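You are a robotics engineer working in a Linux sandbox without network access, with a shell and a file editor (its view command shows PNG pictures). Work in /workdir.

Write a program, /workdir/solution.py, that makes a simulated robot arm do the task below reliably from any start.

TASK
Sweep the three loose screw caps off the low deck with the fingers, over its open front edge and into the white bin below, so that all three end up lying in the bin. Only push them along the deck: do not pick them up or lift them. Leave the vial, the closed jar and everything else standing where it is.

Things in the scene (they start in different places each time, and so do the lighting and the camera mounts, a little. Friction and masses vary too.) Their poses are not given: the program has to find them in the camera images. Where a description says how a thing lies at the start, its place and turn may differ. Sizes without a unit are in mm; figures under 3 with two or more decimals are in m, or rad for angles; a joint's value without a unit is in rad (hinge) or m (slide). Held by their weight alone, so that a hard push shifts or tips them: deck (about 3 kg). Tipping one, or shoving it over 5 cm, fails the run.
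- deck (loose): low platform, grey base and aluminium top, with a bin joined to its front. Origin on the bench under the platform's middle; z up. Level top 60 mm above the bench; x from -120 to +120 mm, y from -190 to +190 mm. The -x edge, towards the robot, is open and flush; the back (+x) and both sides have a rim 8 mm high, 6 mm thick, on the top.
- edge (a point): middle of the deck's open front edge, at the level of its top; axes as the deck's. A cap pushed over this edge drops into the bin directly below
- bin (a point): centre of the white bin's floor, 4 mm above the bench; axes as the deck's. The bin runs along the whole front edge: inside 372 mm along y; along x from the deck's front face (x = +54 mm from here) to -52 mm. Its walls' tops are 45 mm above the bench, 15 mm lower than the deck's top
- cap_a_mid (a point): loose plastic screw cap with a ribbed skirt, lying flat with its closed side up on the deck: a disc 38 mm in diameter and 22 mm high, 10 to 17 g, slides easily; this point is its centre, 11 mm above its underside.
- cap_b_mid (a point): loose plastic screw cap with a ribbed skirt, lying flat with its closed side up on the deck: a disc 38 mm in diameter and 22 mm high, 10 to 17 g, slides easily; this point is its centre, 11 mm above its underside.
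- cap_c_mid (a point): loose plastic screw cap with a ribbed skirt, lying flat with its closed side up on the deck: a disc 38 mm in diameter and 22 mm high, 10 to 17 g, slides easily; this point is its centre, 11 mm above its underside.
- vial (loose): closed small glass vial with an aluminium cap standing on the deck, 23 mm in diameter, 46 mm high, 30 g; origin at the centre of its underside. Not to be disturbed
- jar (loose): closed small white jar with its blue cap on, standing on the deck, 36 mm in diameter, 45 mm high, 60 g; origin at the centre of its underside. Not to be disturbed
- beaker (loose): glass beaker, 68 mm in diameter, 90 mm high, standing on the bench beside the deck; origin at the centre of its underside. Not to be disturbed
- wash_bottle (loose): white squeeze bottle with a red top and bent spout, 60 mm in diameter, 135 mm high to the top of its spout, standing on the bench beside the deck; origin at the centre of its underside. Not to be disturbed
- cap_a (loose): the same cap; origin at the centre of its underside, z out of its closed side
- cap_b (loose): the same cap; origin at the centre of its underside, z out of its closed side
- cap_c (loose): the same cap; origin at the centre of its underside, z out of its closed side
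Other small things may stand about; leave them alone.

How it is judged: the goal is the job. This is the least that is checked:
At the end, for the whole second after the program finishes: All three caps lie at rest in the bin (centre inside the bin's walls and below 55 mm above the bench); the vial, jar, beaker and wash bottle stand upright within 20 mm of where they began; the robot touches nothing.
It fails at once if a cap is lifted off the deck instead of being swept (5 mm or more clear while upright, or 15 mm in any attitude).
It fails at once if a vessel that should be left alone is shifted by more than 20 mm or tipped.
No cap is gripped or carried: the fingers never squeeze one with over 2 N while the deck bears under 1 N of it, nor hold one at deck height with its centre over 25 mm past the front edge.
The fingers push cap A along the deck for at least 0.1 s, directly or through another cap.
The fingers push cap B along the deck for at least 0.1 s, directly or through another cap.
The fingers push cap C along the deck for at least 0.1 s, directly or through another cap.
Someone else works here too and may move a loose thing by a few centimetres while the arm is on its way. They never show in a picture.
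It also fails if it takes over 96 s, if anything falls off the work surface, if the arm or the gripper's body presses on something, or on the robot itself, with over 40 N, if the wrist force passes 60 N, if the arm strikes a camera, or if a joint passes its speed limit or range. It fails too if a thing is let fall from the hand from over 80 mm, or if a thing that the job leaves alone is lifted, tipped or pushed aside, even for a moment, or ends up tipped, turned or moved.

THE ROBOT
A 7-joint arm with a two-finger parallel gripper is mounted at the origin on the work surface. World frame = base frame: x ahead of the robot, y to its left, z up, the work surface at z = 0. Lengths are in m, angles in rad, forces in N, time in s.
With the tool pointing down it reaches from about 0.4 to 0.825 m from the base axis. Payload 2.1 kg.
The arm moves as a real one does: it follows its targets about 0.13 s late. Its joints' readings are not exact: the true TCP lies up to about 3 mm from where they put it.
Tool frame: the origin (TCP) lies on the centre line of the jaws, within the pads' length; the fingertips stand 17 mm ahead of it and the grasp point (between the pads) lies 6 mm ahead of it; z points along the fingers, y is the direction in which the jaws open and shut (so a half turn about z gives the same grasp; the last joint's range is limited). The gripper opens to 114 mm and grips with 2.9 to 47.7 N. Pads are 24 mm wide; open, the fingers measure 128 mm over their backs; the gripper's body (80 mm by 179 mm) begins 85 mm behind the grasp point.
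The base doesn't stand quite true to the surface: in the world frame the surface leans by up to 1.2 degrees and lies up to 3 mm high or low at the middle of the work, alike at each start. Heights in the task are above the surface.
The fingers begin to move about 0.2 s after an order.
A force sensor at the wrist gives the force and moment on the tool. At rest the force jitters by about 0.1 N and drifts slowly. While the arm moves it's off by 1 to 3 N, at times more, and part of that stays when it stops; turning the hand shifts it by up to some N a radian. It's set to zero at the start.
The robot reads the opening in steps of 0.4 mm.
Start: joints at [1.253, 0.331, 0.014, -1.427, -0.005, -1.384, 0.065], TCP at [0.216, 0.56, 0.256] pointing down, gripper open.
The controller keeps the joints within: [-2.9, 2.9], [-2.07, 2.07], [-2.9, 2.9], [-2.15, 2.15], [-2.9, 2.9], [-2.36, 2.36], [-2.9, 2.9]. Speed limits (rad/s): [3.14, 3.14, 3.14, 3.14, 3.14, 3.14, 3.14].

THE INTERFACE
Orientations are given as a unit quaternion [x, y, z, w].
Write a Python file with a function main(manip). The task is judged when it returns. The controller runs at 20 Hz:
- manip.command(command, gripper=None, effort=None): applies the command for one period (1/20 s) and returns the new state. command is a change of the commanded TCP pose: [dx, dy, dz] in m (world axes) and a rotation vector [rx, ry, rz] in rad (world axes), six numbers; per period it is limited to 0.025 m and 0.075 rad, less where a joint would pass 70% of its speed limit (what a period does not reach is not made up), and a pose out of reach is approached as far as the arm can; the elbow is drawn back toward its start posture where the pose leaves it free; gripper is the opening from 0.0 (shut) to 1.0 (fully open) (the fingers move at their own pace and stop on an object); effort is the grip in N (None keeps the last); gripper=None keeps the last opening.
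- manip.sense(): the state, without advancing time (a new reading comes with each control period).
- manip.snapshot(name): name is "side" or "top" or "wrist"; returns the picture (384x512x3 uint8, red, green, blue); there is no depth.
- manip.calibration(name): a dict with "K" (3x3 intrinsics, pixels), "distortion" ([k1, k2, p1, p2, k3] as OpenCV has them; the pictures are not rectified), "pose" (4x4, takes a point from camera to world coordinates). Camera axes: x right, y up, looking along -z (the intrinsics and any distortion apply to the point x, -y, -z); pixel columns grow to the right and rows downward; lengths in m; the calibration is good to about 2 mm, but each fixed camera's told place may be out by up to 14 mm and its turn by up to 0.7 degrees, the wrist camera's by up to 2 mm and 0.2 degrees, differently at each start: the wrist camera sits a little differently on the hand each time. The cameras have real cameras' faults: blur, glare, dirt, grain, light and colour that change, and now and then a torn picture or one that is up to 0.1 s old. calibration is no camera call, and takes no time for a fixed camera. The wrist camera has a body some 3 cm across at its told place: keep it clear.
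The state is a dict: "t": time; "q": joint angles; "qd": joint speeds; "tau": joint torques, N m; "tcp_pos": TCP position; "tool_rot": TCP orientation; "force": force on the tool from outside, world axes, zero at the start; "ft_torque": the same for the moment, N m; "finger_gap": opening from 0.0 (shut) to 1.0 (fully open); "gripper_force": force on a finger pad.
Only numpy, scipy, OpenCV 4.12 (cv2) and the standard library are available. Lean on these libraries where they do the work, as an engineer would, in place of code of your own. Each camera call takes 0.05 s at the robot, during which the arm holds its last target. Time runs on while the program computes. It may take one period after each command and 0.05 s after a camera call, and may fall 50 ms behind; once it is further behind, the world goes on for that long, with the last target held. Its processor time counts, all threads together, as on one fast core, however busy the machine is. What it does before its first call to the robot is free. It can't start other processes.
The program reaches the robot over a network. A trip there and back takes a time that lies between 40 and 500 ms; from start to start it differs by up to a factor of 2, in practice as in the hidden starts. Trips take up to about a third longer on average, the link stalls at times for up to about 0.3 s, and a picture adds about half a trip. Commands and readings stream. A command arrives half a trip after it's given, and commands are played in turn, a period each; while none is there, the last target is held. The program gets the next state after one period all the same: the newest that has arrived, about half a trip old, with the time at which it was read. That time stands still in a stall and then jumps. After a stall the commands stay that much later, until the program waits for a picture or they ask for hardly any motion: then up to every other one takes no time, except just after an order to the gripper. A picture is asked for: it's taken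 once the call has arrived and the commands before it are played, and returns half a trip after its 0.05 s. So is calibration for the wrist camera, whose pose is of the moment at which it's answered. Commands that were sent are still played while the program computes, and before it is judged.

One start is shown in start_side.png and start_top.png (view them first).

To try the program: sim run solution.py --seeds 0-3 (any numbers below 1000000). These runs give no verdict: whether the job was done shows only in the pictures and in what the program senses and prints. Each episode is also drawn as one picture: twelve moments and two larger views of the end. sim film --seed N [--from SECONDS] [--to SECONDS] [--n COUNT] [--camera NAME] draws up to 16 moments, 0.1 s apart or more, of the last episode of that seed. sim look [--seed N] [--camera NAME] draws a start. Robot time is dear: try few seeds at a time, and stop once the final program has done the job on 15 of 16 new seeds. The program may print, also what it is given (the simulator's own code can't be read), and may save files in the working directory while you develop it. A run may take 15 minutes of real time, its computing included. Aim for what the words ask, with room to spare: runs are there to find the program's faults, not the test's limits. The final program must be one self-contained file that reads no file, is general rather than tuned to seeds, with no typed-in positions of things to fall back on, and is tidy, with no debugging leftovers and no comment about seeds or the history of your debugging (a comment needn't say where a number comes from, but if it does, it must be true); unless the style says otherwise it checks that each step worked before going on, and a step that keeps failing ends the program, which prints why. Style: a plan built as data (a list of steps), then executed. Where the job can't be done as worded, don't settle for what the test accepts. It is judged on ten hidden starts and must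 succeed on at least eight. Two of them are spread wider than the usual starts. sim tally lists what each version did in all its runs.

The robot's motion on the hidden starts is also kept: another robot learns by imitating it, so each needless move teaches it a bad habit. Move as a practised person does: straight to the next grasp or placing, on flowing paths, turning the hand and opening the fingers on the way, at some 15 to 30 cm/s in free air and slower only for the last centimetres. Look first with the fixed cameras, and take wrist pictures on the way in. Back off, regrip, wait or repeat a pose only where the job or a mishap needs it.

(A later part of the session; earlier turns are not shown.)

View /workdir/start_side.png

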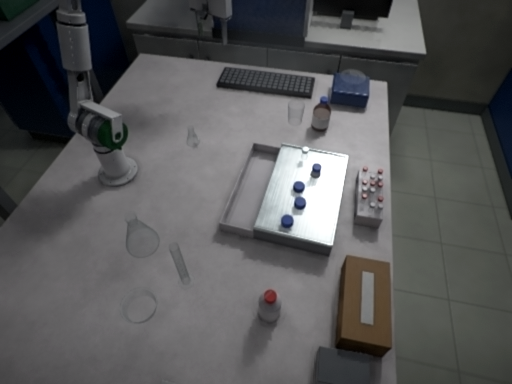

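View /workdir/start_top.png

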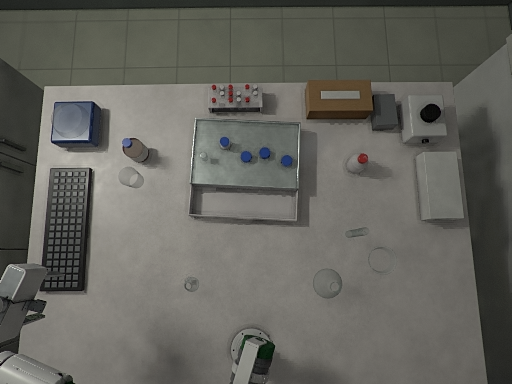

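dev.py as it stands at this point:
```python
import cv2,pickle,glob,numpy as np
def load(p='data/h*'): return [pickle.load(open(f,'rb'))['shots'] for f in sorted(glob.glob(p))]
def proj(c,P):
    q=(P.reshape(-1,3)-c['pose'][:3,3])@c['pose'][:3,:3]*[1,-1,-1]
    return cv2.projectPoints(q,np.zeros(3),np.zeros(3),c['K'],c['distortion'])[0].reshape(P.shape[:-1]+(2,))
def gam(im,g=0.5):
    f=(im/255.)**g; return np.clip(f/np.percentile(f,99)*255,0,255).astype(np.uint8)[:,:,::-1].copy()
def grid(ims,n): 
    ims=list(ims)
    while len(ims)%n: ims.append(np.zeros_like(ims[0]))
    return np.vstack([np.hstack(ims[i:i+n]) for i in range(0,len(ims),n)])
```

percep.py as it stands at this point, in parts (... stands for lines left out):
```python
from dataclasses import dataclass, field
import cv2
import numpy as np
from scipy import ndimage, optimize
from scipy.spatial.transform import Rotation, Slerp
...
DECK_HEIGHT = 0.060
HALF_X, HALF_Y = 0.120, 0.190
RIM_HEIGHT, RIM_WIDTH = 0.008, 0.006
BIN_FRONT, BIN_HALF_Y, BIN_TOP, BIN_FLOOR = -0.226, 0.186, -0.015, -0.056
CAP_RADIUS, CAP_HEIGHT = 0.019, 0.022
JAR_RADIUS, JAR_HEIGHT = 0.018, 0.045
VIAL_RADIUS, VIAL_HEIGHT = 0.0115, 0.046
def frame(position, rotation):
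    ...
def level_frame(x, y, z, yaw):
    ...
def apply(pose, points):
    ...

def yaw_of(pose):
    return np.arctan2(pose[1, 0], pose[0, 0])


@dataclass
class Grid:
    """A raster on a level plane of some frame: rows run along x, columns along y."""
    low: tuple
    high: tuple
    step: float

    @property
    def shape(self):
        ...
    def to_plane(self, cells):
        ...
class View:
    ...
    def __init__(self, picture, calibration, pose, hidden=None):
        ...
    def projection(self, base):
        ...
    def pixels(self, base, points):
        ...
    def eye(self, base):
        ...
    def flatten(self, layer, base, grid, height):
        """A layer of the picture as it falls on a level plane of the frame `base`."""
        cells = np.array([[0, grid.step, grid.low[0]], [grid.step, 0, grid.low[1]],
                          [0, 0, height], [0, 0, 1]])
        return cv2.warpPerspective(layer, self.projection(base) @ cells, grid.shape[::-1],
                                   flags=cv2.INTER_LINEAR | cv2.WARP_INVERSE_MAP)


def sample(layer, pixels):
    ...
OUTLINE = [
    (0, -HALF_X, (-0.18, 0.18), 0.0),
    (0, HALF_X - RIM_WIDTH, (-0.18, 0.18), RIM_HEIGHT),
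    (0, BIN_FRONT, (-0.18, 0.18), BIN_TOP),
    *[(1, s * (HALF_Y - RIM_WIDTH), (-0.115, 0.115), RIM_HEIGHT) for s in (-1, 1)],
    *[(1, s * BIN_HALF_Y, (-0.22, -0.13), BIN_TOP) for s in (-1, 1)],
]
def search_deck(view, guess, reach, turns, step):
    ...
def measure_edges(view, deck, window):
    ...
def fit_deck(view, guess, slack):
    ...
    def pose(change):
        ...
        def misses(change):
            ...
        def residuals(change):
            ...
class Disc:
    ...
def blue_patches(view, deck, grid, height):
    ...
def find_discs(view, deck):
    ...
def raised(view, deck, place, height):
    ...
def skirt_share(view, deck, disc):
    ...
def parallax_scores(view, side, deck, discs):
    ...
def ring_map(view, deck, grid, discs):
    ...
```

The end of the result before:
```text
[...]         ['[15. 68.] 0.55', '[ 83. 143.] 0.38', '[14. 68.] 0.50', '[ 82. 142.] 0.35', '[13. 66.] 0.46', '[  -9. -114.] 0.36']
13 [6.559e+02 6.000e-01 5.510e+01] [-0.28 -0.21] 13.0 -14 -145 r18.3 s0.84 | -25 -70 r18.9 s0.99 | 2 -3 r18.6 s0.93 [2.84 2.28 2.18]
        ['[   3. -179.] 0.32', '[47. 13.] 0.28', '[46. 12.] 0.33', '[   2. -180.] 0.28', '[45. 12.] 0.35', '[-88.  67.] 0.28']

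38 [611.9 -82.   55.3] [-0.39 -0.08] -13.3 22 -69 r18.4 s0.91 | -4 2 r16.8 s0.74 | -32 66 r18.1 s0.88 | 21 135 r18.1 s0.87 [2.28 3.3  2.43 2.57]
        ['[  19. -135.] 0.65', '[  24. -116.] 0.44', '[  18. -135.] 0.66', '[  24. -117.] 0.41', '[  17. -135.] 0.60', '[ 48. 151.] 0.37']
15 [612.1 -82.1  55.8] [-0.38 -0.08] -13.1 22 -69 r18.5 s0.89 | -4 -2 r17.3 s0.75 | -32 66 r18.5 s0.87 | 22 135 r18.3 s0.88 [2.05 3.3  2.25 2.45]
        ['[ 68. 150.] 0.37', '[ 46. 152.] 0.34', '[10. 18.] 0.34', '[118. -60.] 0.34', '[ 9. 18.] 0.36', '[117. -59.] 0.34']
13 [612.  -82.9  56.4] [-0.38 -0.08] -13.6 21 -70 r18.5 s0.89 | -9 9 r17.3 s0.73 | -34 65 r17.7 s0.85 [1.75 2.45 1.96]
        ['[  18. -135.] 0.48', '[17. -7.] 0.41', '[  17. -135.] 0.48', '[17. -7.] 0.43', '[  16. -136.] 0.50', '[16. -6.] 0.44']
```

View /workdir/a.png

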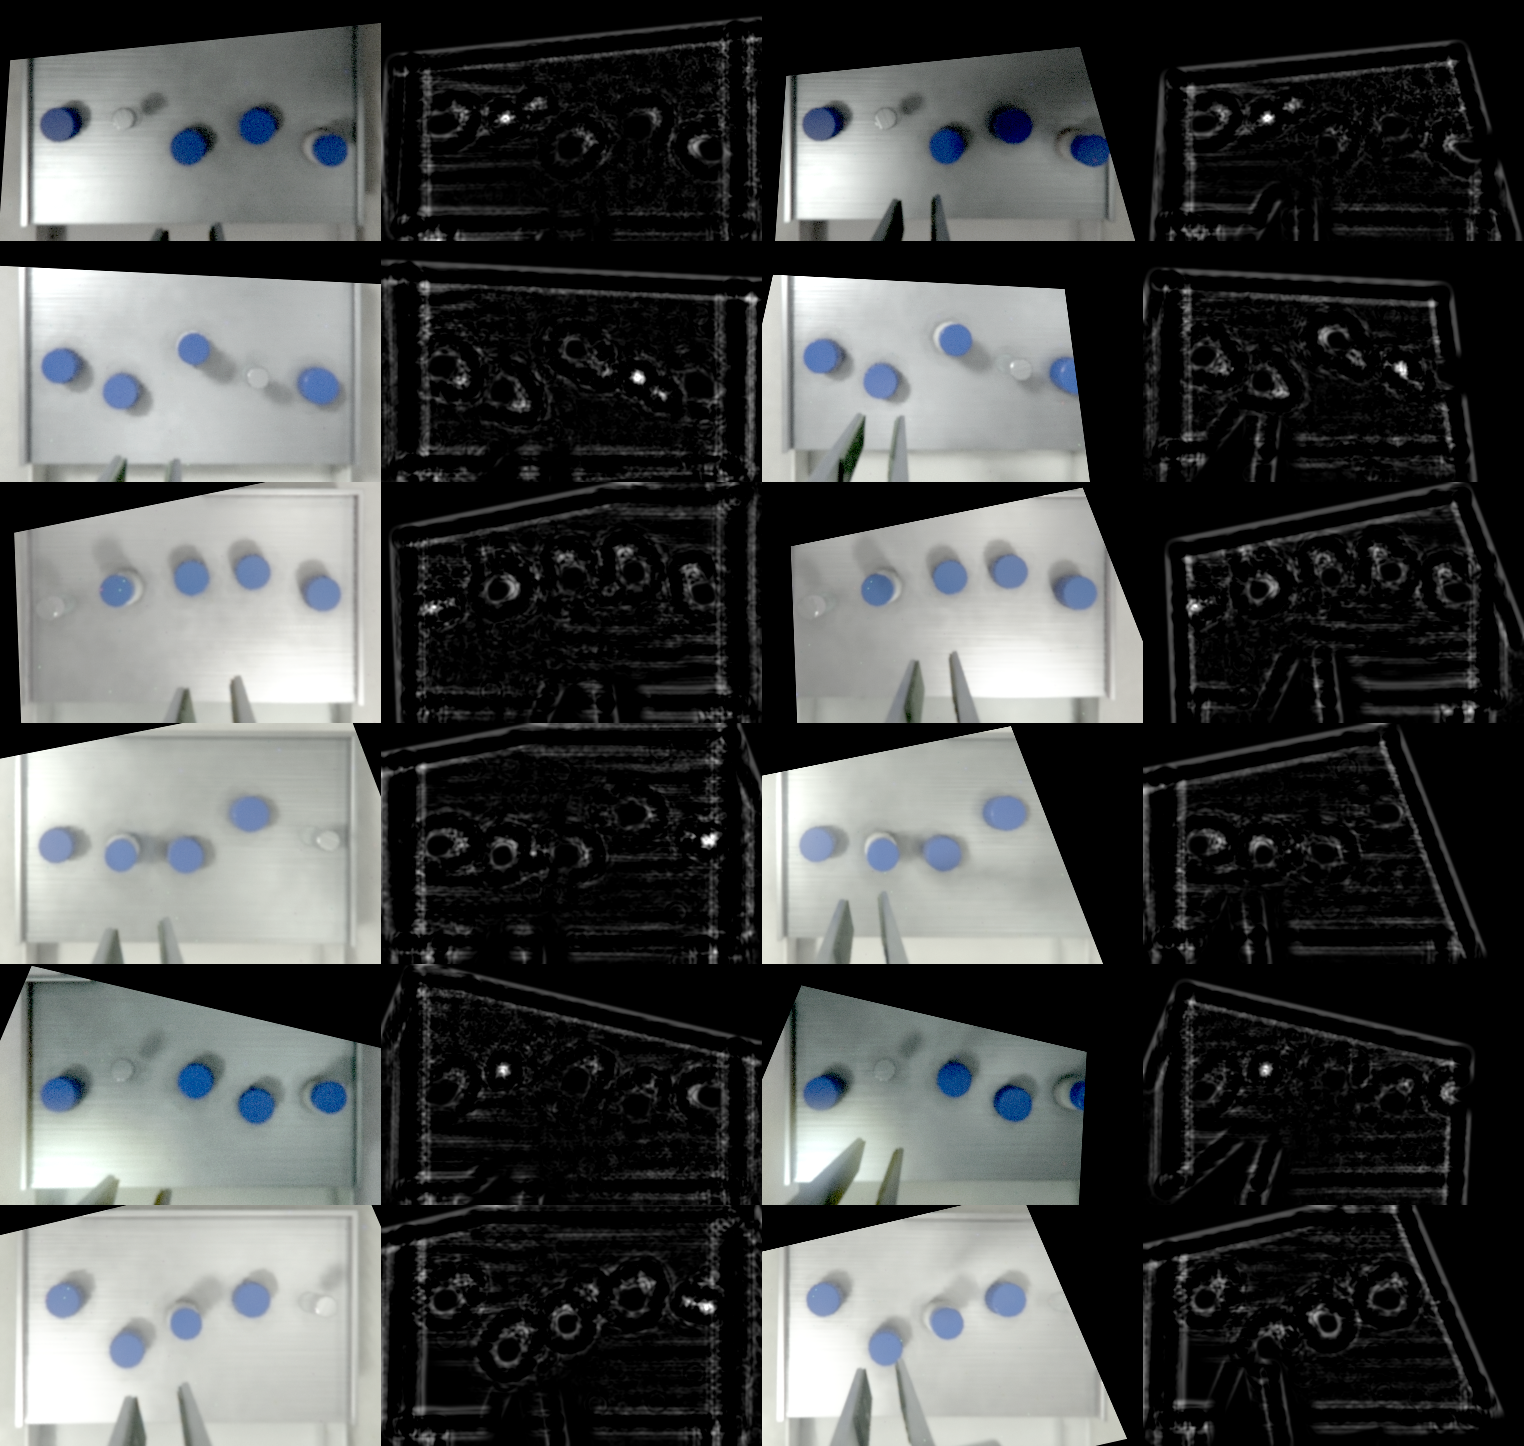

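```bash
cd /workdir; cat > solution.py <<'E'
"""Sweep three screw caps off the deck into its bin, leaving the jar and the vial alone.

The top camera finds the deck. One wrist picture from above it fixes the deck, the caps, the jar
and the vial. Each cap is then cradled between the slightly parted fingers and pushed over the
front edge. A wrist picture on the way to the next cap checks the push and catches anything that
has been moved in the meantime.
"""
from dataclasses import dataclass
from typing import Callable

import cv2
import numpy as np
from scipy import ndimage, optimize
from scipy.spatial.transform import Rotation

cv2.setNumThreads(1)

# Lengths are in metres. The deck frame has its origin in the middle of the deck's top.
DECK_HEIGHT = 0.060
HALF_X, HALF_Y = 0.120, 0.190
RIM_HEIGHT, RIM_WIDTH = 0.008, 0.006
BIN_FRONT, BIN_HALF_Y, BIN_TOP, BIN_FLOOR = -0.226, 0.186, -0.015, -0.056
CAP_COUNT, CAP_RADIUS, CAP_HEIGHT = 3, 0.019, 0.022
JAR_RADIUS, JAR_HEIGHT = 0.018, 0.045
VIAL_RADIUS, VIAL_HEIGHT = 0.0115, 0.046

PERIOD = 0.05
TIME_LIMIT = 85.0
FULL_OPENING = 0.114
TIP_AHEAD = 0.017                       # fingertips ahead of the TCP
FINGER_GAP = 0.022                      # well under a cap's width: it is cradled, never gripped
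FINGERS_HALF = np.array([0.012, 0.019])  # footprint of the pair, along and across a push
CRADLE = FINGERS_HALF[0] + np.sqrt(CAP_RADIUS ** 2 - (FINGER_GAP / 2) ** 2)  # TCP to cap centre
RUN_UP = 0.013                          # room between fingers and cap on landing
OVERSHOOT = 0.016                       # a push ends with the cap's centre this far past the edge
NUDGE = 0.065                           # the furthest a thing is taken to move between two looks

# Heights of the fingertips above the deck.
PUSH_HEIGHT, RIM_PUSH_HEIGHT, CLEAR_HEIGHT = 0.009, 0.013, 0.075
LOOK_HEIGHT, BIN_LOOK_HEIGHT, SURVEY_HEIGHT = 0.110, 0.130, 0.200

FREE_SPEED, LANDING_SPEED, PUSH_SPEED = 0.28, 0.09, 0.13
ACCELERATION, TURN_RATE = 0.7, 1.0
UPRIGHT_REACH = (0.42, 0.80)            # outside this the hand leans to gain reach
BUMP_FORCE = 9.0

BLUE = 0.2                              # least share of blue in a cap's colour
RING_SCORE = 0.30                       # least score of the vial's cap in ring_map

# Where the hand shows in the wrist picture while the fingers stand at FINGER_GAP.
HAND_IN_PICTURE = [
    [(174, 211), (196, 211), (196, 384), (0, 384), (0, 328), (92, 328)],
    [(226, 211), (252, 211), (268, 328), (362, 328), (370, 384), (216, 384)],
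    [(0, 356), (512, 356), (512, 384), (0, 384)],
]


class StepFailed(Exception):
    """A step did not work this time; the message says why."""


# ------------------------------------------------------------------ frames and pictures

def frame(position, rotation):
    pose = np.eye(4)
    pose[:3, :3], pose[:3, 3] = rotation.as_matrix(), position
    return pose


def level_frame(x, y, z, yaw):
    return frame([x, y, z], Rotation.from_euler("z", yaw))


def apply(pose, points):
    return np.asarray(points) @ pose[:3, :3].T + pose[:3, 3]


def yaw_of(pose):
    return np.arctan2(pose[1, 0], pose[0, 0])


def distance(a, b):
    return np.linalg.norm(np.subtract(a, b), axis=-1)


def sample(layer, pixels):
    pixels = pixels.astype(np.float32)
    return cv2.remap(layer, pixels[..., 0], pixels[..., 1], cv2.INTER_LINEAR)


class Grid:
    """A raster on a level plane of some frame: rows run along x, columns along y."""

    def __init__(self, low, high, step):
        self.low, self.step = np.asarray(low), step
        self.shape = tuple(int(n) + 1 for n in np.round((high - self.low) / step))

    def place(self, cell):
        return self.low + np.asarray(cell) * self.step

    def places(self):
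        return self.place(np.moveaxis(np.indices(self.shape), 0, -1))

    def peaks(self, values, floor, spacing):
        """(value, place) of the maxima above `floor`, best first and `spacing` apart."""
        values, found = values.copy(), []
        while values.max() > floor:
            row, column = np.unravel_index(values.argmax(), values.shape)
            found.append((values[row, column], self.place((row, column))))
            cv2.circle(values, (int(column), int(row)), int(spacing / self.step), 0, -1)
        return found


class View:
    """An undistorted, white-balanced picture and the pose it was taken from."""

    def __init__(self, picture, calibration, pose, hidden=()):
        self.K, self.pose = np.asarray(calibration["K"]), np.asarray(pose)
        if np.any(calibration["distortion"]):
            picture = cv2.undistort(picture, self.K, np.asarray(calibration["distortion"]))
        self.valid = np.zeros(picture.shape[:2], np.float32)
        self.valid[3:-3, 3:-3] = 1
        for polygon in hidden:
            cv2.fillPoly(self.valid, [np.int32(polygon)], 0)
        rgb = cv2.GaussianBlur(picture.astype(np.float32), (0, 0), 0.8)
        grey = np.median(rgb[::6, ::6][self.valid[::6, ::6] > 0], axis=0) + 1
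        red, green, blue = cv2.split(rgb * (grey.mean() / grey))
        self.light = (red + green + blue) / 3 + 10
        self.tone = np.log(self.light)
        self.blue = blue - (red + green) / 2
        self.blue_share = cv2.blur(self.blue, (3, 3)) / (cv2.blur(blue, (3, 3)) + 8)

    def projection(self, base):
        return self.K @ np.diag([1, -1, -1]) @ (np.linalg.inv(self.pose) @ base)[:3]

    def pixels(self, base, points):
        matrix = self.projection(base)
        scaled = points @ matrix[:, :3].T + matrix[:, 3]
        return scaled[..., :2] / scaled[..., 2:]

    def eye(self, base):
        return apply(np.linalg.inv(base), self.pose[:3, 3])

    def along_ray(self, base, place, height, new_height):
        """The place at `new_height` that shows at the same pixel as `place` at `height`."""
        eye = self.eye(base)
        return eye[:2] + (place - eye[:2]) * (eye[2] - new_height) / (eye[2] - height)

    def shows(self, base, place, height, radius):
        """Whether a level disc there is wholly in the picture."""
        points = np.array([*place, height]) + radius * np.array([[[1, 0, 0], [-1, 0, 0], [0, 1, 0], [0, -1, 0]]])
        return sample(self.valid, self.pixels(base, points)).min() > 0.99

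    def flatten(self, layer, base, grid, height):
        """A layer of the picture as it falls on a level plane of the frame `base`."""
        cells = np.array([[0, grid.step, grid.low[0]], [grid.step, 0, grid.low[1]], [0, 0, height], [0, 0, 1]])
        return cv2.warpPerspective(layer, self.projection(base) @ cells, grid.shape[::-1],
                                   flags=cv2.INTER_LINEAR | cv2.WARP_INVERSE_MAP)

    def blue_mask(self, base, grid, height):
        mask = np.uint8(self.flatten(self.blue_share * self.valid, base, grid, height) > BLUE)
        return np.uint8(ndimage.binary_fill_holes(cv2.morphologyEx(mask, cv2.MORPH_OPEN, np.ones((3, 3)))))


def slopes(layer):
    """Slopes of a flattened layer along x and along y."""
    return [cv2.Sobel(layer, cv2.CV_32F, *order, scale=1 / 8) for order in ((0, 1), (1, 0))]


# ------------------------------------------------------------------ finding the deck

# Straight edges: (axis across the edge, place on that axis, extent along the other, height).
# All but the first are inner top edges of walls; seen from close by they brighten outwards.
OUTLINE = [
    (0, -HALF_X, (-0.18, 0.18), 0.0),
    (0, HALF_X - RIM_WIDTH, (-0.18, 0.18), RIM_HEIGHT),
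    (0, BIN_FRONT, (-0.18, 0.18), BIN_TOP),
    *[(1, side * (HALF_Y - RIM_WIDTH), (-0.115, 0.110), RIM_HEIGHT) for side in (-1, 1)],
    *[(1, side * BIN_HALF_Y, (-0.22, -0.13), BIN_TOP) for side in (-1, 1)],
]


def outline_pieces(length):
    """The outline cut into pieces: (middle, axis across, outward sign or 0 for the open edge)."""
    for index, (axis, place, (start, end), height) in enumerate(OUTLINE):
        count = round((end - start) / length)
        for along in start + (np.arange(count) + 0.5) * (end - start) / count:
            middle = (along, place, height) if axis else (place, along, height)
            yield np.array(middle), axis, np.sign(place) if index else 0


def search_deck(view, guess, reach, turns, step, close):
    """The pose within `reach` and `turns` of `guess` whose outline meets the most straight edges.

    Returns the pose and the mean strength of its edges, from 0 to 1."""
    reach, length = np.asarray(reach), 0.09
    grid = Grid((BIN_FRONT - 0.01, -HALF_Y - 0.01) - reach, (HALF_X + 0.01, HALF_Y + 0.01) + reach, step)
    rows, columns = (2 * reach / step).astype(int) + 1
    usable = cv2.erode(view.valid, np.ones((9, 9)))
    pieces, span = list(outline_pieces(length)), int(length / step) | 1
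    best_pose, best = guess, 0.0
    for turn in turns:
        base = guess @ level_frame(0, 0, 0, turn)
        lines, score = {}, np.zeros((rows, columns), np.float32)
        for middle, axis, outward in pieces:
            height = middle[2]
            if (axis, height) not in lines:
                slope = slopes(view.flatten(view.tone, base, grid, height))
                across = slope[axis] / (cv2.magnitude(*slope) + 0.02) * view.flatten(usable, base, grid, height)
                lines[axis, height] = cv2.blur(across, (1, span) if axis else (span, 1))
            i, j = np.round((middle[:2] - reach - grid.low) / step).astype(int)
            line = lines[axis, height][i:i + rows, j:j + columns]
            score += np.maximum(outward * line, 0) if close and outward else np.abs(line)
        score = cv2.blur(score, (3, 3)) / len(pieces)
        if score.max() > best:
            shift = np.array(np.unravel_index(score.argmax(), score.shape)) * step - reach
            best_pose, best = base @ level_frame(*shift, 0, 0), score.max()
    return best_pose, best


def measure_edges(view, deck, window):
    """Middles and normals of the outline's pieces that show within `window`, and where they show."""
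    offsets = np.arange(-window, window + 1e-6, 0.0005)
    middles, normals, seen = [], [], []
    for middle, axis, outward in outline_pieces(0.03):
        normal, tangent = np.eye(3)[axis], np.eye(3)[1 - axis]
        patch = middle + offsets[:, None, None] * normal + np.linspace(-0.014, 0.014, 20)[:, None] * tangent
        pixels = view.pixels(deck, patch)
        if sample(view.valid, pixels).min() < 0.99:
            continue
        profile = sample(view.light, pixels).mean(axis=1)
        rise = ndimage.gaussian_filter1d(profile, 1.5, order=1) / profile.mean()
        rise = outward * rise if outward else np.abs(rise)
        peak = rise.argmax()
        if 0 < peak < len(offsets) - 1 and rise[peak] > 0.004:
            middles.append(middle)
            normals.append(normal)
            seen.append(middle + offsets[peak] * normal)
    return np.array(middles), np.array(normals), np.array(seen)


def fit_deck(view, guess, doubt):
    """Refine a deck pose on its edges, given the doubt in (x, y, z, roll, pitch, yaw).

    Returns the pose and the number of edge pieces that agree with it."""
    def pose(change):
        return guess @ frame(change[:3], Rotation.from_rotvec(change[3:]))

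    def misses(change):
        trial = pose(change)
        eye, local = view.eye(trial), rays @ trial[:3, :3]
        hits = eye + local * (middles[:, 2:] - eye[2]) / local[:, 2:]
        return ((hits - middles) * normals).sum(axis=1) / 0.001

    def residuals(change, soft):
        miss = misses(change) / soft
        return np.r_[soft * np.sign(miss) * np.sqrt(np.log1p(miss ** 2)), change / doubt]

    change, doubt = np.zeros(6), np.asarray(doubt)
    for window, soft in ((0.010, 3), (0.006, 1.5), (0.004, 1)):
        middles, normals, seen = measure_edges(view, pose(change), window)
        if len(middles) < 6:
            return guess, 0
        rays = apply(pose(change), seen) - view.pose[:3, 3]
        change = optimize.least_squares(residuals, change, x_scale=doubt, method="lm", max_nfev=70, args=(soft,)).x
    return pose(change), int((np.abs(misses(change)) < 1.5).sum())


def follow_deck(view, deck):
    """The deck's pose in a close, partial view: as before, unless it has clearly been moved."""
    doubt = (0.01, 0.01, 0.001, 0.002, 0.002, 0.02)
    found, _ = search_deck(view, deck, (0.05, 0.05), np.radians(np.arange(-8, 9, 2)), 0.002, close=True)
    if distance(found[:3, 3], deck[:3, 3]) < 0.008:
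        return deck
    found, agreeing = fit_deck(view, found, doubt)
    return found if agreeing >= fit_deck(view, deck, doubt)[1] + 4 else deck


# ------------------------------------------------------------------ finding the things

DECK_GRID = Grid((-HALF_X - 0.02, -HALF_Y - 0.03), (HALF_X + 0.02, HALF_Y + 0.03), 0.001)
BIN_GRID = Grid((BIN_FRONT - 0.005, -BIN_HALF_Y - 0.005), (-HALF_X + 0.005, BIN_HALF_Y + 0.005), 0.002)


@dataclass
class Disc:
    """A blue top, a cap's or the jar's, as it falls on the plane of the caps' tops."""
    centre: np.ndarray
    radius: float


def fit_disc(view, deck, centre):
    """The circle on the edge of the blue top around `centre`, or None if there is none."""
    angles = np.linspace(0, 2 * np.pi, 72, endpoint=False)
    spokes = np.c_[np.cos(angles), np.sin(angles)]
    radii = np.arange(0.008, 0.0281, 0.00025)
    for _ in range(2):
        places = centre + spokes[:, None] * radii[:, None]
        pixels = view.pixels(deck, np.dstack([places, np.full(places.shape[:2], CAP_HEIGHT)]))
        fall = -ndimage.gaussian_filter1d(sample(view.blue, pixels), 4, axis=1, order=1)
        away = centre - view.eye(deck)[:2]
        # On the side towards the camera the edge of the blue is the skirt's, not the top's.
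        use = spokes @ away > -0.15 * np.linalg.norm(away) - 0.015
        use &= sample(view.valid, pixels[:, radii < 0.023]).min(axis=1) > 0.99
        if use.sum() < 20:
            return None
        rim = places[np.arange(len(angles)), fall.argmax(axis=1)][use]
        fit = optimize.least_squares(lambda circle: distance(rim, circle[:2]) - circle[2],
                                     [*centre, CAP_RADIUS], loss="cauchy", f_scale=0.0005)
        centre = fit.x[:2]
    round_enough = np.median(np.abs(fit.fun)) < 0.001 and 0.015 < fit.x[2] < 0.022
    return Disc(centre, fit.x[2]) if round_enough else None


def find_discs(view, deck):
    """The blue tops on the deck; what shows beyond its front edge is in the bin."""
    depth = cv2.distanceTransform(view.blue_mask(deck, DECK_GRID, CAP_HEIGHT), cv2.DIST_L2, 5) * DECK_GRID.step
    discs = []
    for _, place in DECK_GRID.peaks(depth, 0.010, 0.024):
        if view.along_ray(deck, place, CAP_HEIGHT, 0)[0] < -HALF_X:
            continue
        disc = fit_disc(view, deck, place)
        if disc and all(distance(disc.centre, other.centre) > 0.015 for other in discs):
            discs.append(disc)
    return discs


def cap_fill(view, deck, disc):
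    """How much of the outline that a cap would have at this disc is blue."""
    grid = Grid(disc.centre - 0.03, disc.centre + 0.03, 0.001)
    share, places = view.flatten(view.blue_share, deck, grid, CAP_HEIGHT), grid.places()
    to_top = distance(places, disc.centre)
    to_foot = distance(view.along_ray(deck, places, CAP_HEIGHT, 0), disc.centre)
    return np.mean(share[np.minimum(to_top, to_foot) < CAP_RADIUS] > 0.5 * np.median(share[to_top < 0.012]))


def jar_scores(view, side, deck, discs):
    """For each disc, the evidence that it is the jar's lid: higher, narrower and shallower than a cap."""
    blue = cv2.GaussianBlur(np.float32(side.blue_share > BLUE), (0, 0), 3)
    misalignments = np.moveaxis(np.mgrid[-18:19, -18:19], 0, -1).reshape(-1, 1, 2)
    scores = []
    for index, disc in enumerate(discs):
        points = np.array([[*other.centre, CAP_HEIGHT / 2] for other in discs])
        points[index] = [*view.along_ray(deck, disc.centre, CAP_HEIGHT, JAR_HEIGHT), JAR_HEIGHT - 0.005]
        parallax = sample(blue, side.pixels(deck, points) + misalignments).sum(axis=1).max()
        scores.append(parallax / 0.25 - disc.radius / 0.0006 - cap_fill(view, deck, disc) / 0.05)
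    return np.array(scores)


def ring_map(view, deck):
    """How much each place on the deck looks like the round, sharp edge of the vial's cap."""
    usable = cv2.erode(view.valid * (view.blue_share < BLUE), np.ones((7, 7)))
    usable = view.flatten(usable, deck, DECK_GRID, VIAL_HEIGHT)
    tone = view.flatten(view.tone, deck, DECK_GRID, VIAL_HEIGHT)
    dx, dy = slopes(cv2.GaussianBlur(tone, (0, 0), 0.8) - cv2.GaussianBlur(tone, (0, 0), 3))
    power = dx ** 2 + dy ** 2
    weight = usable / (power + 3 * np.median(power[usable > 0.5]) + 1e-6)
    x, y = np.mgrid[-15:16, -15:16] * DECK_GRID.step
    ring = np.exp(-0.5 * ((np.hypot(x, y) - VIAL_RADIUS + 0.0007) / 0.001) ** 2)
    ring, angle = ring / ring.sum(), 2 * np.arctan2(y, x)
    square = cv2.filter2D((dx ** 2 - dy ** 2) * weight, -1, ring * np.cos(angle))
    slanted = cv2.filter2D(2 * dx * dy * weight, -1, ring * np.sin(angle))
    # The deck's grain and rims give square edges only; a ring gives both kinds alike.
    return cv2.GaussianBlur(square + slanted - 0.6 * np.abs(square - slanted), (0, 0), 1)


def find_vial(view, deck, others, before):
    """The places where the vial may stand, given the `others` and where it may have stood `before`."""
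    score, places = ring_map(view, deck), DECK_GRID.places()
    score[(np.abs(places) > (HALF_X - 0.010, HALF_Y - 0.014)).any(axis=2)] = 0
    for other in others:
        score[distance(places, other) < CAP_RADIUS + VIAL_RADIUS] = 0
    if before:
        score[np.min([distance(places, old) for old in before], axis=0) > NUDGE] = 0
    found = [place for _, place in DECK_GRID.peaks(score, max(RING_SCORE, 0.85 * score.max()), 0.02)]
    unseen = [old for old in before if not view.shows(deck, old, VIAL_HEIGHT, VIAL_RADIUS)]
    return found + unseen if found else before


def caps_in_bin(view, deck):
    """The number of caps that show in the bin, and the mask of where they show."""
    mask = view.blue_mask(deck, BIN_GRID, BIN_FLOOR + CAP_HEIGHT)
    areas = cv2.connectedComponentsWithStats(mask)[2][1:, cv2.CC_STAT_AREA] * BIN_GRID.step ** 2
    shares = areas / (np.pi * CAP_RADIUS ** 2)
    return int(np.maximum(np.round(shares[shares > 0.2] / 1.05), 1).sum()), mask


# ------------------------------------------------------------------ choosing a push

@dataclass
class Stroke:
    """A straight push of the cap at `start`; heading 0 is straight at the front edge."""
    start: np.ndarray
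    heading: float
    length: float
    cost: float = 0.0
    clearance: float = np.inf
    near_rim: bool = False
    to_bin: bool = True

    @property
    def direction(self):
        return -np.array([np.cos(self.heading), np.sin(self.heading)])

    @property
    def end(self):
        return self.start + self.length * self.direction


def rate_stroke(stroke, vessels, caps):
    """Fill in a stroke's cost from the room that cap and fingers have along it."""
    axes = np.array([stroke.direction, stroke.direction[::-1] * (-1, 1)])
    rear, front = -CRADLE - RUN_UP - FINGERS_HALF[0], stroke.length - CRADLE + FINGERS_HALF[0]

    def room(place, radius, first):
        along, across = axes @ (place - stroke.start)
        to_cap = np.hypot(along - np.clip(along, first, stroke.length), across) - CAP_RADIUS
        to_fingers = np.hypot(along - np.clip(along, rear, front), max(abs(across) - FINGERS_HALF[1], 0))
        return min(to_cap, to_fingers) - radius

    def crowding(place, radius, wanted):
        # The second term favours heading away from a thing that the cap starts close to.
        return sum(np.exp((wanted - room(place, radius, first)) / 0.005) for first in (0, 0.015)) / 2

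    corners = stroke.start + np.array([(a, b * FINGERS_HALF[1]) for a in (rear, front) for b in (-1, 1)]) @ axes
    inside = np.array([HALF_X, HALF_Y]) - RIM_WIDTH
    finger_room = min(inside[0] - corners[:, 0].max(), inside[1] - np.abs(corners[:, 1]).max())
    cap_room = inside[1] - CAP_RADIUS - abs(stroke.end[1])
    stroke.near_rim = finger_room < 0.005
    stroke.clearance = min(room(place, radius, 0) for place, radius in vessels)
    stroke.cost += (sum(crowding(place, radius, 0.019) for place, radius in vessels)
                    + sum(crowding(place, CAP_RADIUS, 0.012) for place in caps)
                    + 2 * stroke.near_rim + np.exp(min(-cap_room / 0.003, 20)))
    return stroke


def direct_stroke(start, vessels, caps, spacing):
    """The best push that takes a cap over the edge in one go."""
    return min((rate_stroke(Stroke(start, heading, (start[0] + HALF_X + OVERSHOOT) / np.cos(heading),
                                   cost=(heading / 0.3) ** 2), vessels, caps)
                for heading in np.radians(np.arange(-48, 49, spacing))), key=lambda stroke: stroke.cost)


def best_stroke(start, vessels, caps):
    """The best next push for a cap: over the edge, or first aside if its way is blocked."""
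    detour = 10.0
    best = direct_stroke(start, vessels, caps, 3)
    if best.cost <= detour:
        return best
    asides = [rate_stroke(Stroke(start, heading, length, cost=detour + 20 * length, to_bin=False), vessels, caps)
              for heading in np.radians(np.arange(-120, 121, 15)) for length in (0.03, 0.055)]
    for aside in sorted(asides, key=lambda stroke: stroke.cost)[:10]:
        if aside.cost < best.cost and aside.end[0] > CAP_RADIUS - HALF_X:
            aside.cost += direct_stroke(aside.end, vessels, caps, 12).cost
            best = min(best, aside, key=lambda stroke: stroke.cost)
    return best


def choose_stroke(caps, vessels, hand_y):
    """(index of the cap, its stroke): from the nearer end of the row, unless that cap is hemmed in."""
    ys = [cap[1] for cap in caps]
    order = sorted(range(len(caps)), key=lambda i: (min(ys) < ys[i] < max(ys), abs(ys[i] - hand_y)))
    choices = []
    for index in order:
        choices.append((index, best_stroke(caps[index], vessels, caps[:index] + caps[index + 1:])))
        if choices[-1][1].cost < 4:
            break
    return min(choices, key=lambda choice: choice[1].cost)


# ------------------------------------------------------------------ moving

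@dataclass
class Waypoint:
    """A TCP position, the speed on the way to it and the radius by which its corner is rounded."""
    position: np.ndarray
    speed: float
    blend: float = 0.0


def rounded_path(start, waypoints):
    """Closely spaced points along the waypoints, their speeds, and the index that ends each leg."""
    points, speeds, ends = [start], [0.0], []

    def add(a, b, c, speed):
        u = np.linspace(0, 1, int((distance(a, b) + distance(b, c)) / 0.001) + 2)[1:, None]
        points.extend((1 - u) ** 2 * a + 2 * u * (1 - u) * b + u ** 2 * c)
        speeds.extend([speed] * len(u))

    corners = [start] + [waypoint.position for waypoint in waypoints]
    for index, waypoint in enumerate(waypoints):
        here, corner = points[-1], waypoint.position
        if index == len(waypoints) - 1:
            add(here, (here + corner) / 2, corner, waypoint.speed)
        else:
            after = corners[index + 2]
            entry = corner + (here - corner) * min(waypoint.blend / max(distance(here, corner), 1e-6), 0.95)
            leave = corner + (after - corner) * min(waypoint.blend / max(distance(after, corner), 1e-6), 0.6)
            add(here, (here + entry) / 2, entry, waypoint.speed)
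            add(entry, corner, leave, min(waypoint.speed, waypoints[index + 1].speed))
        ends.append(len(points) - 1)
    return np.array(points), np.array(speeds), ends


def timed_path(start, yaw, waypoints, turns):
    """Rows of (x, y, z, yaw), one per period. `turns` holds (first leg, last leg, angle)."""
    points, speeds, ends = rounded_path(start, waypoints)
    steps = np.maximum(distance(points[1:], points[:-1]), 1e-7)
    run = np.r_[0, np.cumsum(steps)]
    yaws = np.full(len(run), yaw)
    for first, last, angle in turns:
        u = np.interp(run, [run[ends[first - 1]] if first else 0, run[ends[last]]], [0, 1])
        yaws += angle * u * u * (3 - 2 * u)
    tangents = np.diff(points, axis=0) / steps[:, None]
    bend = np.r_[0, distance(tangents[1:], tangents[:-1]) * 2 / (steps[1:] + steps[:-1]), 0]
    twist = np.r_[0, np.abs(np.diff(yaws)) / steps]
    squares = np.min([speeds ** 2, 1.5 * ACCELERATION / (bend + 1e-6), (TURN_RATE / (twist + 1e-6)) ** 2], axis=0)
    squares[-1] = 0
    gain = 2 * ACCELERATION * run
    speeds = np.sqrt(np.minimum(np.minimum.accumulate(squares - gain) + gain,
                                np.minimum.accumulate((squares + gain)[::-1])[::-1] - gain).clip(1e-6))
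    times = np.r_[0, np.cumsum(2 * steps / (speeds[1:] + speeds[:-1]))]
    ticks = np.linspace(0, times[-1], int(np.ceil(times[-1] / PERIOD)) + 1)[1:]
    return np.array([np.interp(ticks, times, column) for column in (*points.T, yaws)]).T


def hand_rotation(position, yaw):
    """Pointing down with the camera's side towards `yaw`; leaning a little at the ends of the reach."""
    radius = np.hypot(*position[:2])
    lean = (np.clip(radius, *UPRIGHT_REACH) - radius) / 0.35
    tangent = np.array([-position[1], position[0], 0]) / radius
    return Rotation.from_rotvec(lean * tangent) * Rotation.from_euler("xz", [np.pi, yaw])


class Robot:
    """Streams smooth paths to the arm and takes pictures."""

    def __init__(self, manip):
        self.manip = manip
        self.wrist = manip.calibration("wrist")
        self.mount = np.linalg.inv(self.resync()) @ self.wrist["pose"]

    def resync(self):
        """Take the pose of the arm at rest as the start of the next path, and return it."""
        state = self.manip.sense()
        self.position, self.rotation = np.array(state["tcp_pos"]), Rotation.from_quat(state["tool_rot"])
        return frame(self.position, self.rotation)

    @property
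    def yaw(self):
        return yaw_of(self.rotation.as_matrix())

    def send(self, position, rotation):
        turn = (rotation * self.rotation.inv()).as_rotvec()
        state = self.manip.command(np.r_[position - self.position, turn], FINGER_GAP / FULL_OPENING)
        self.position, self.rotation = position, rotation
        return state

    def travel(self, waypoints, turns):
        """Follow the waypoints. If the hand bumps into something, lift it clear and return False."""
        forces = [np.array(self.manip.sense()["force"])]
        for *position, yaw in timed_path(self.position, self.yaw, waypoints, turns):
            state = self.send(np.array(position), hand_rotation(position, yaw))
            forces.append(np.array(state["force"]))
            if distance(forces[-1], np.median(forces[-20:], axis=0)) > BUMP_FORCE:
                lift = [Waypoint(self.position + (0, 0, CLEAR_HEIGHT), FREE_SPEED)]
                for *position, _ in timed_path(self.position, self.yaw, lift, []):
                    self.send(np.array(position), self.rotation)
                return False
        return True

    def settle(self):
        """Give the lagging arm time to reach its target, so that a picture's pose is known."""
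        for _ in range(5):
            self.send(self.position, self.rotation)

    def fixed_view(self, name):
        calibration = self.manip.calibration(name)
        return View(self.manip.snapshot(name), calibration, calibration["pose"])

    def wrist_view(self):
        picture = self.manip.snapshot("wrist")
        return View(picture, self.wrist, self.resync() @ self.mount, HAND_IN_PICTURE)


# ------------------------------------------------------------------ the job

class Job:
    """What is known of the scene, in the deck's frame, and the actions that the plan is made of."""

    def __init__(self, manip):
        self.robot = Robot(manip)
        self.deck = self.side = self.view = self.jar = None
        self.caps, self.vial, self.drops = [], [], []

    @property
    def vessels(self):
        return [(self.jar, JAR_RADIUS)] + [(place, VIAL_RADIUS) for place in self.vial]

    @property
    def hand(self):
        return apply(np.linalg.inv(self.deck), self.robot.position)

    def waypoint(self, place, tip_height, speed=FREE_SPEED, blend=0.0):
        return Waypoint(apply(self.deck, [*place, tip_height + TIP_AHEAD]), speed, blend)

    def lookout(self, middle, tip_height):
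        """The waypoint from which the wrist camera has `middle` in the clear part of its picture."""
        camera = self.robot.mount[:2, 3] * (1, -1)
        return self.waypoint(np.add(middle, (0.1 * tip_height + 0.012, 0)) - camera, tip_height)

    def go_to(self, goal):
        """Move through free air to a lookout, squaring the hand with the deck on the way."""
        if distance(goal.position, self.robot.position) < 0.01:
            return
        if not self.robot.travel([goal], [(0, 0, yaw_of(self.deck) - self.robot.yaw)]):
            raise StepFailed("the hand bumped into something in free air")
        self.robot.settle()

    def locate_deck(self):
        """Find the deck roughly, anywhere in the arm's reach."""
        top, self.side = self.robot.fixed_view("top"), self.robot.fixed_view("side")
        middle = level_frame(np.mean(UPRIGHT_REACH), 0, DECK_HEIGHT, 0)
        deck, strength = search_deck(top, middle, (0.2, 0.32), np.radians(np.arange(-45, 46, 2.5)), 0.004, close=False)
        blue_area = top.blue_mask(deck, DECK_GRID, CAP_HEIGHT).sum() * DECK_GRID.step ** 2
        if strength < 0.25 or blue_area < np.pi * CAP_RADIUS ** 2:
            raise StepFailed("the top camera shows no deck with caps on it")
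        self.deck = deck

    def survey(self):
        """From above the deck, fix its pose and tell the caps, the jar and the vial apart."""
        self.go_to(self.lookout((0, 0), SURVEY_HEIGHT))
        view = self.robot.wrist_view()
        deck, _ = search_deck(view, self.deck, (0.08, 0.08), np.radians(np.arange(-10, 11, 2)), 0.0025, close=True)
        deck, agreeing = fit_deck(view, deck, (0.02, 0.02, 0.008, 0.012, 0.012, 0.03))
        if agreeing < 18:
            raise StepFailed("the deck's edges are not clear in the wrist picture")
        self.deck = deck
        discs = find_discs(view, deck)
        if len(discs) != CAP_COUNT + 1:
            raise StepFailed(f"{len(discs)} blue tops show on the deck, not three caps and a jar")
        scores = jar_scores(view, self.side, deck, discs)
        if np.diff(np.sort(scores))[-1] < 1:
            self.side = self.robot.fixed_view("side")
            raise StepFailed("the jar cannot be told from the caps")
        self.jar = view.along_ray(deck, discs.pop(scores.argmax()).centre, CAP_HEIGHT, JAR_HEIGHT)
        self.caps = [disc.centre for disc in discs]
        self.vial = find_vial(view, deck, self.caps + [self.jar], [])

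    def look(self):
        """Bring the scene up to date from a wrist picture; what is out of view stays as it was."""
        for _ in range(2):
            self.view = view = self.robot.wrist_view()
            self.deck = deck = follow_deck(view, self.deck)
            tops = [disc.centre for disc in find_discs(view, deck)]
            known = [view.along_ray(deck, self.jar, JAR_HEIGHT, CAP_HEIGHT)] + self.caps
            in_view = np.array([view.shows(deck, place, CAP_HEIGHT, CAP_RADIUS) for place in known])
            gaps = distance(np.array(known)[:, None], np.reshape(tops, (1, -1, 2)))
            pairs = optimize.linear_sum_assignment(np.minimum(gaps - NUDGE * (0.5 + in_view[:, None]), 0))
            matches = {i: j for i, j in zip(*pairs) if gaps[i, j] < NUDGE}
            if all(i in matches for i in np.flatnonzero(in_view)):
                break
        if 0 in matches:
            self.jar = view.along_ray(deck, tops[matches[0]], CAP_HEIGHT, JAR_HEIGHT)
        unseen = [known[i] for i in range(1, len(known)) if i not in matches and not in_view[i]]
        self.caps = [top for j, top in enumerate(tops) if j != matches.get(0)] + unseen
        self.vial = find_vial(view, deck, self.caps + [self.jar], self.vial)

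    def next_lookout(self, stroke, others):
        """Where to look from after a stroke: at its lane and the next cap, or at last into the bin."""
        if not stroke.to_bin:
            return self.lookout((stroke.start + stroke.end) / 2, LOOK_HEIGHT)
        if others:
            following = others[choose_stroke(others, self.vessels, stroke.end[1])[0]]
            return self.lookout((following[0], (following[1] + stroke.end[1]) / 2), LOOK_HEIGHT)
        return self.bin_lookout(self.drops + [stroke.end[1]])

    def bin_lookout(self, drops):
        return self.lookout((-0.075, (min(drops) + max(drops)) / 2), BIN_LOOK_HEIGHT)

    def push(self):
        """In one motion: come down behind a cap, push it, and rise to the next lookout."""
        index, stroke = choose_stroke(self.caps, self.vessels, self.hand[1])
        if stroke.clearance < -0.002:
            self.look()
            raise StepFailed("no push keeps clear of the jar and the vial")
        others = self.caps[:index] + self.caps[index + 1:]
        landing = stroke.start - (CRADLE + RUN_UP) * stroke.direction
        finish = stroke.end - CRADLE * stroke.direction
        height = RIM_PUSH_HEIGHT if stroke.near_rim else PUSH_HEIGHT
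        path = [self.waypoint(landing, CLEAR_HEIGHT, FREE_SPEED, 0.045),
                self.waypoint(landing, CAP_HEIGHT + 0.008, FREE_SPEED, 0.002),
                self.waypoint(landing, height, LANDING_SPEED, 0.008),
                self.waypoint(finish + 0.003 * stroke.direction, height, PUSH_SPEED, 0.006),
                self.waypoint(finish - 0.012 * stroke.direction, CLEAR_HEIGHT, FREE_SPEED, 0.03),
                self.next_lookout(stroke, others)]
        # Either side of the fingers can push, so the hand never turns more than a quarter.
        skew = (stroke.heading + np.pi / 2) % np.pi - np.pi / 2
        smooth = self.robot.travel(path, [(0, 0, yaw_of(self.deck) + skew - self.robot.yaw), (5, 5, -skew)])
        if not smooth:
            self.go_to(self.lookout(stroke.start, LOOK_HEIGHT))
            self.look()
            raise StepFailed("the fingers bumped into something")
        if stroke.to_bin:
            self.drops.append(stroke.end[1])
        self.caps = others if stroke.to_bin else others + [stroke.end]
        self.robot.settle()
        self.look()

    def sweep(self, remaining):
        """Sweep a cap off, so that no more than `remaining` are left on the deck."""
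        if len(self.caps) > remaining:
            self.push()
        if len(self.caps) > remaining:
            raise StepFailed(f"{len(self.caps)} caps are still on the deck")

    def confirm(self):
        """See all the caps lie still in the bin; if one is missing, search the deck for it."""
        count, before = caps_in_bin(self.view, self.deck)
        self.view = self.robot.wrist_view()
        again, after = caps_in_bin(self.view, self.deck)
        if max(count, again) < CAP_COUNT:
            self.go_to(self.lookout((0, 0), SURVEY_HEIGHT))
            self.look()
            if self.caps:
                self.sweep(0)
            raise StepFailed(f"only {again} caps show in the bin")
        if cv2.erode(before ^ after, np.ones((2, 2))).sum() > 3:
            raise StepFailed("a cap is still moving in the bin")


@dataclass
class Step:
    name: str
    action: Callable
    arguments: tuple = ()
    tries: int = 4


PLAN = [
    Step("locate the deck", Job.locate_deck),
    Step("survey the deck", Job.survey),
    Step("sweep the first cap", Job.sweep, (2,)),
    Step("sweep the second cap", Job.sweep, (1,)),
    Step("sweep the third cap", Job.sweep, (0,)),
    Step("confirm the caps are in the bin", Job.confirm, tries=8),
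]


def execute(job, step):
    """Try a step until it works; False if it keeps failing or time runs out."""
    for _ in range(step.tries):
        if job.robot.manip.sense()["t"] > TIME_LIMIT:
            print(f"{step.name}: out of time")
            return False
        try:
            step.action(job, *step.arguments)
            return True
        except StepFailed as reason:
            print(f"{step.name}: {reason}")
    return False


def main(manip):
    job = Job(manip)
    for step in PLAN:
        if not execute(job, step):
            print(f"Stopped: could not {step.name}.")
            return
    print("Done: three caps lie still in the bin.")
E
cat > t4.py <<'E'
from dev import *; from solution import *; import time,sys
for d in load():
    n,im,c,_,_=d[0]; t=time.time(); v=View(im,c,c['pose'])
    side=View(d[1][1],d[1][2],d[1][2]['pose'])
    T,sc=search_deck(v,level_frame(.61,0,.06,0),(.2,.32),np.radians(np.arange(-45,46,2.5)),.004,False)
    print('top',sc,T[:3,3].round(3),time.time()-t)
    for k in (3,5,6):
        n,im,c,_,_=d[k]; t=time.time(); v=View(im,c,c['pose'],HAND_IN_PICTURE); ag=0
        if k==3:
            T,sc=search_deck(v,T,(.08,.08),np.radians(np.arange(-10,11,2)),.0025,True); print('  s',sc,T[:3,3].round(3))
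            T,ag=fit_deck(v,T,(0.02, 0.02, 0.008, 0.012, 0.012, 0.03)); T2=T
        else:
            T3=follow_deck(v,T@level_frame(.025,-.02,0,.04)); print('      recover',((T3-T)[:3,3]*1000).round())
            t=time.time();T2=follow_deck(v,T)
        t1=time.time()
        ds=sorted(find_discs(v,T2),key=lambda x:x.centre[1]); js=jar_scores(v,side,T2,ds)
        m=ring_map(v,T2)
        print('  ',ag,(T2[:3,3]*1000).round(1),np.degrees(T2[:2,2]).round(2),(js-js.max()).round(1),[(round(float(a),2),(p*1000).round().tolist()) for a,p in DECK_GRID.peaks(m,.15,.02)[:3]],round(t1-t,2),round(time.time()-t1,2))
E
python3 t4.py
```

```text
top 0.6004542 [0.577 0.15  0.06 ] 0.2636239528656006
  s 0.38441408 [0.573 0.155 0.06 ]
   31 [569.  160.7  52. ] [-0.26  0.07] [ 0.  -9.  -8.1 -3.3] [(0.47, [3.0, 65.0]), (0.27, [-25.0, -124.0]), (0.26, [16.0, 38.0])] 0.14 0.06
      recover [ 23. -22.   0.]
   0 [569.  160.7  52. ] [-0.26  0.07] [ 0.  -9.3 -7.3 -4. ] [(0.48, [3.0, 67.0]), (0.25, [7.0, 112.0]), (0.24, [-23.0, -118.0])] 0.07 0.05
      recover [ 23. -22.   0.]
   0 [569.  160.7  52. ] [-0.26  0.07] [ 0.  -3.9 -2. ] [(0.34, [16.0, 17.0]), (0.33, [-11.0, -27.0]), (0.22, [-16.0, -135.0])] 0.12 0.04
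top 0.7235972 [ 0.568 -0.138  0.06 ] 0.21680378913879395
  s 0.34687555 [ 0.557 -0.123  0.06 ]
   29 [ 553.9 -124.7   55.3] [-0.57 -0.32] [-8.3  0.  -6.5 -5.7] [(0.57, [-3.0, -66.0]), (0.3, [-19.0, -91.0]), (0.29, [-5.0, 108.0])] 0.11 0.06
      recover [5. 1. 0.]
   0 [ 553.9 -124.7   55.3] [-0.57 -0.32] [ 0.  -6.6 -5.4] [(0.47, [-2.0, -67.0]), (0.3, [32.0, 9.0]), (0.28, [-25.0, 53.0])] 0.07 0.05
      recover [ 26. -19.   0.]
   0 [ 553.9 -124.7   55.3] [-0.57 -0.32] [-6.9  0. ] [(0.62, [-3.0, -68.0]), (0.38, [5.0, -44.0]), (0.35, [-14.0, -93.0])] 0.12 0.04
top 0.65865004 [0.564 0.108 0.06 ] 0.21474313735961914
  s 0.29667953 [0.57 0.11 0.06]
   32 [568.1 118.4  51.5] [0.03 0.28] [-7.6 -7.2 -9.6  0. ] [(0.43, [-5.0, 138.0]), (0.28, [16.0, 59.0]), (0.28, [45.0, 10.0])] 0.09 0.05
      recover [-0. -0.  0.]
   0 [568.1 118.4  51.5] [0.03 0.28] [-7.6 -4.6 -8.2  0. ] [(0.46, [-4.0, 138.0]), (0.28, [15.0, 61.0]), (0.27, [-109.0, -114.0])] 0.06 0.04
      recover [-1. -1.  0.]
   0 [568.1 118.4  51.5] [0.03 0.28] [ 0.  -0.8 -1.5] [(0.29, [64.0, 8.0]), (0.26, [35.0, -128.0]), (0.2, [36.0, -158.0])] 0.06 0.04
top 0.69312936 [0.593 0.069 0.06 ] 0.2078855037689209
  s 0.32469663 [0.58  0.069 0.06 ]
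   31 [578.3  75.2  53.1] [-0.16 -0.17] [-9.3 -9.   0.  -5.6] [(0.51, [2.0, -137.0]), (0.26, [-89.0, -179.0]), (0.24, [-2.0, 111.0])] 0.1 0.05
      recover [-1.  0.  0.]
   0 [578.3  75.2  53.1] [-0.16 -0.17] [-7.8 -7.2  0.  -5.2] [(0.29, [3.0, 114.0]), (0.27, [0.0, 75.0]), (0.19, [99.0, -48.0])] 0.06 0.04
      recover [ 21. -24.  -0.]
   0 [578.3  75.2  53.1] [-0.16 -0.17] [-8.5 -7.2  0. ] [(0.53, [2.0, -138.0]), (0.31, [0.0, 50.0]), (0.27, [114.0, -148.0])] 0.06 0.05
top 0.62032956 [0.634 0.019 0.06 ] 0.2516443729400635
  s 0.34816068 [0.66  0.007 0.06 ]
   28 [656.    2.7  54.8] [-0.34 -0.19] [ 0.  -8.2 -9.6 -6.7] [(0.47, [14.0, 68.0]), (0.23, [-6.0, -122.0]), (0.2, [19.0, -24.0])] 0.1 0.05
      recover [0. 1. 0.]
   0 [656.    2.7  54.8] [-0.34 -0.19] [-3.5 -4.1  0. ] [(0.42, [14.0, 68.0]), (0.25, [-8.0, -113.0]), (0.23, [0.0, -72.0])] 0.07 0.05
      recover [ 29. -14.   0.]
   0 [656.    2.7  54.8] [-0.34 -0.19] [ 0.  -5.9 -5.2] [(0.23, [45.0, 10.0]), (0.21, [-5.0, -129.0]), (0.19, [-89.0, 66.0])] 0.07 0.04
top 0.66705555 [ 0.623 -0.09   0.06 ] 0.23172545433044434
  s 0.29947677 [ 0.612 -0.083  0.06 ]
   37 [611.8 -81.9  55.3] [-0.42 -0.04] [-10.3   0.   -8.7  -7.9] [(0.55, [18.0, -135.0]), (0.26, [52.0, 148.0]), (0.25, [25.0, -116.0])] 0.11 0.04
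      recover [ 0. -0.  1.]
   0 [611.8 -81.9  55.3] [-0.42 -0.04] [-10.1   0.   -8.8  -7.6] [(0.33, [116.0, -58.0]), (0.28, [10.0, 18.0]), (0.21, [46.0, -62.0])] 0.06 0.04
      recover [ 0. -1.  0.]
   0 [611.8 -81.9  55.3] [-0.42 -0.04] [-8.2  0.  -5.3] [(0.41, [17.0, -137.0]), (0.38, [17.0, -7.0]), (0.33, [2.0, 34.0])] 0.08 0.04
```

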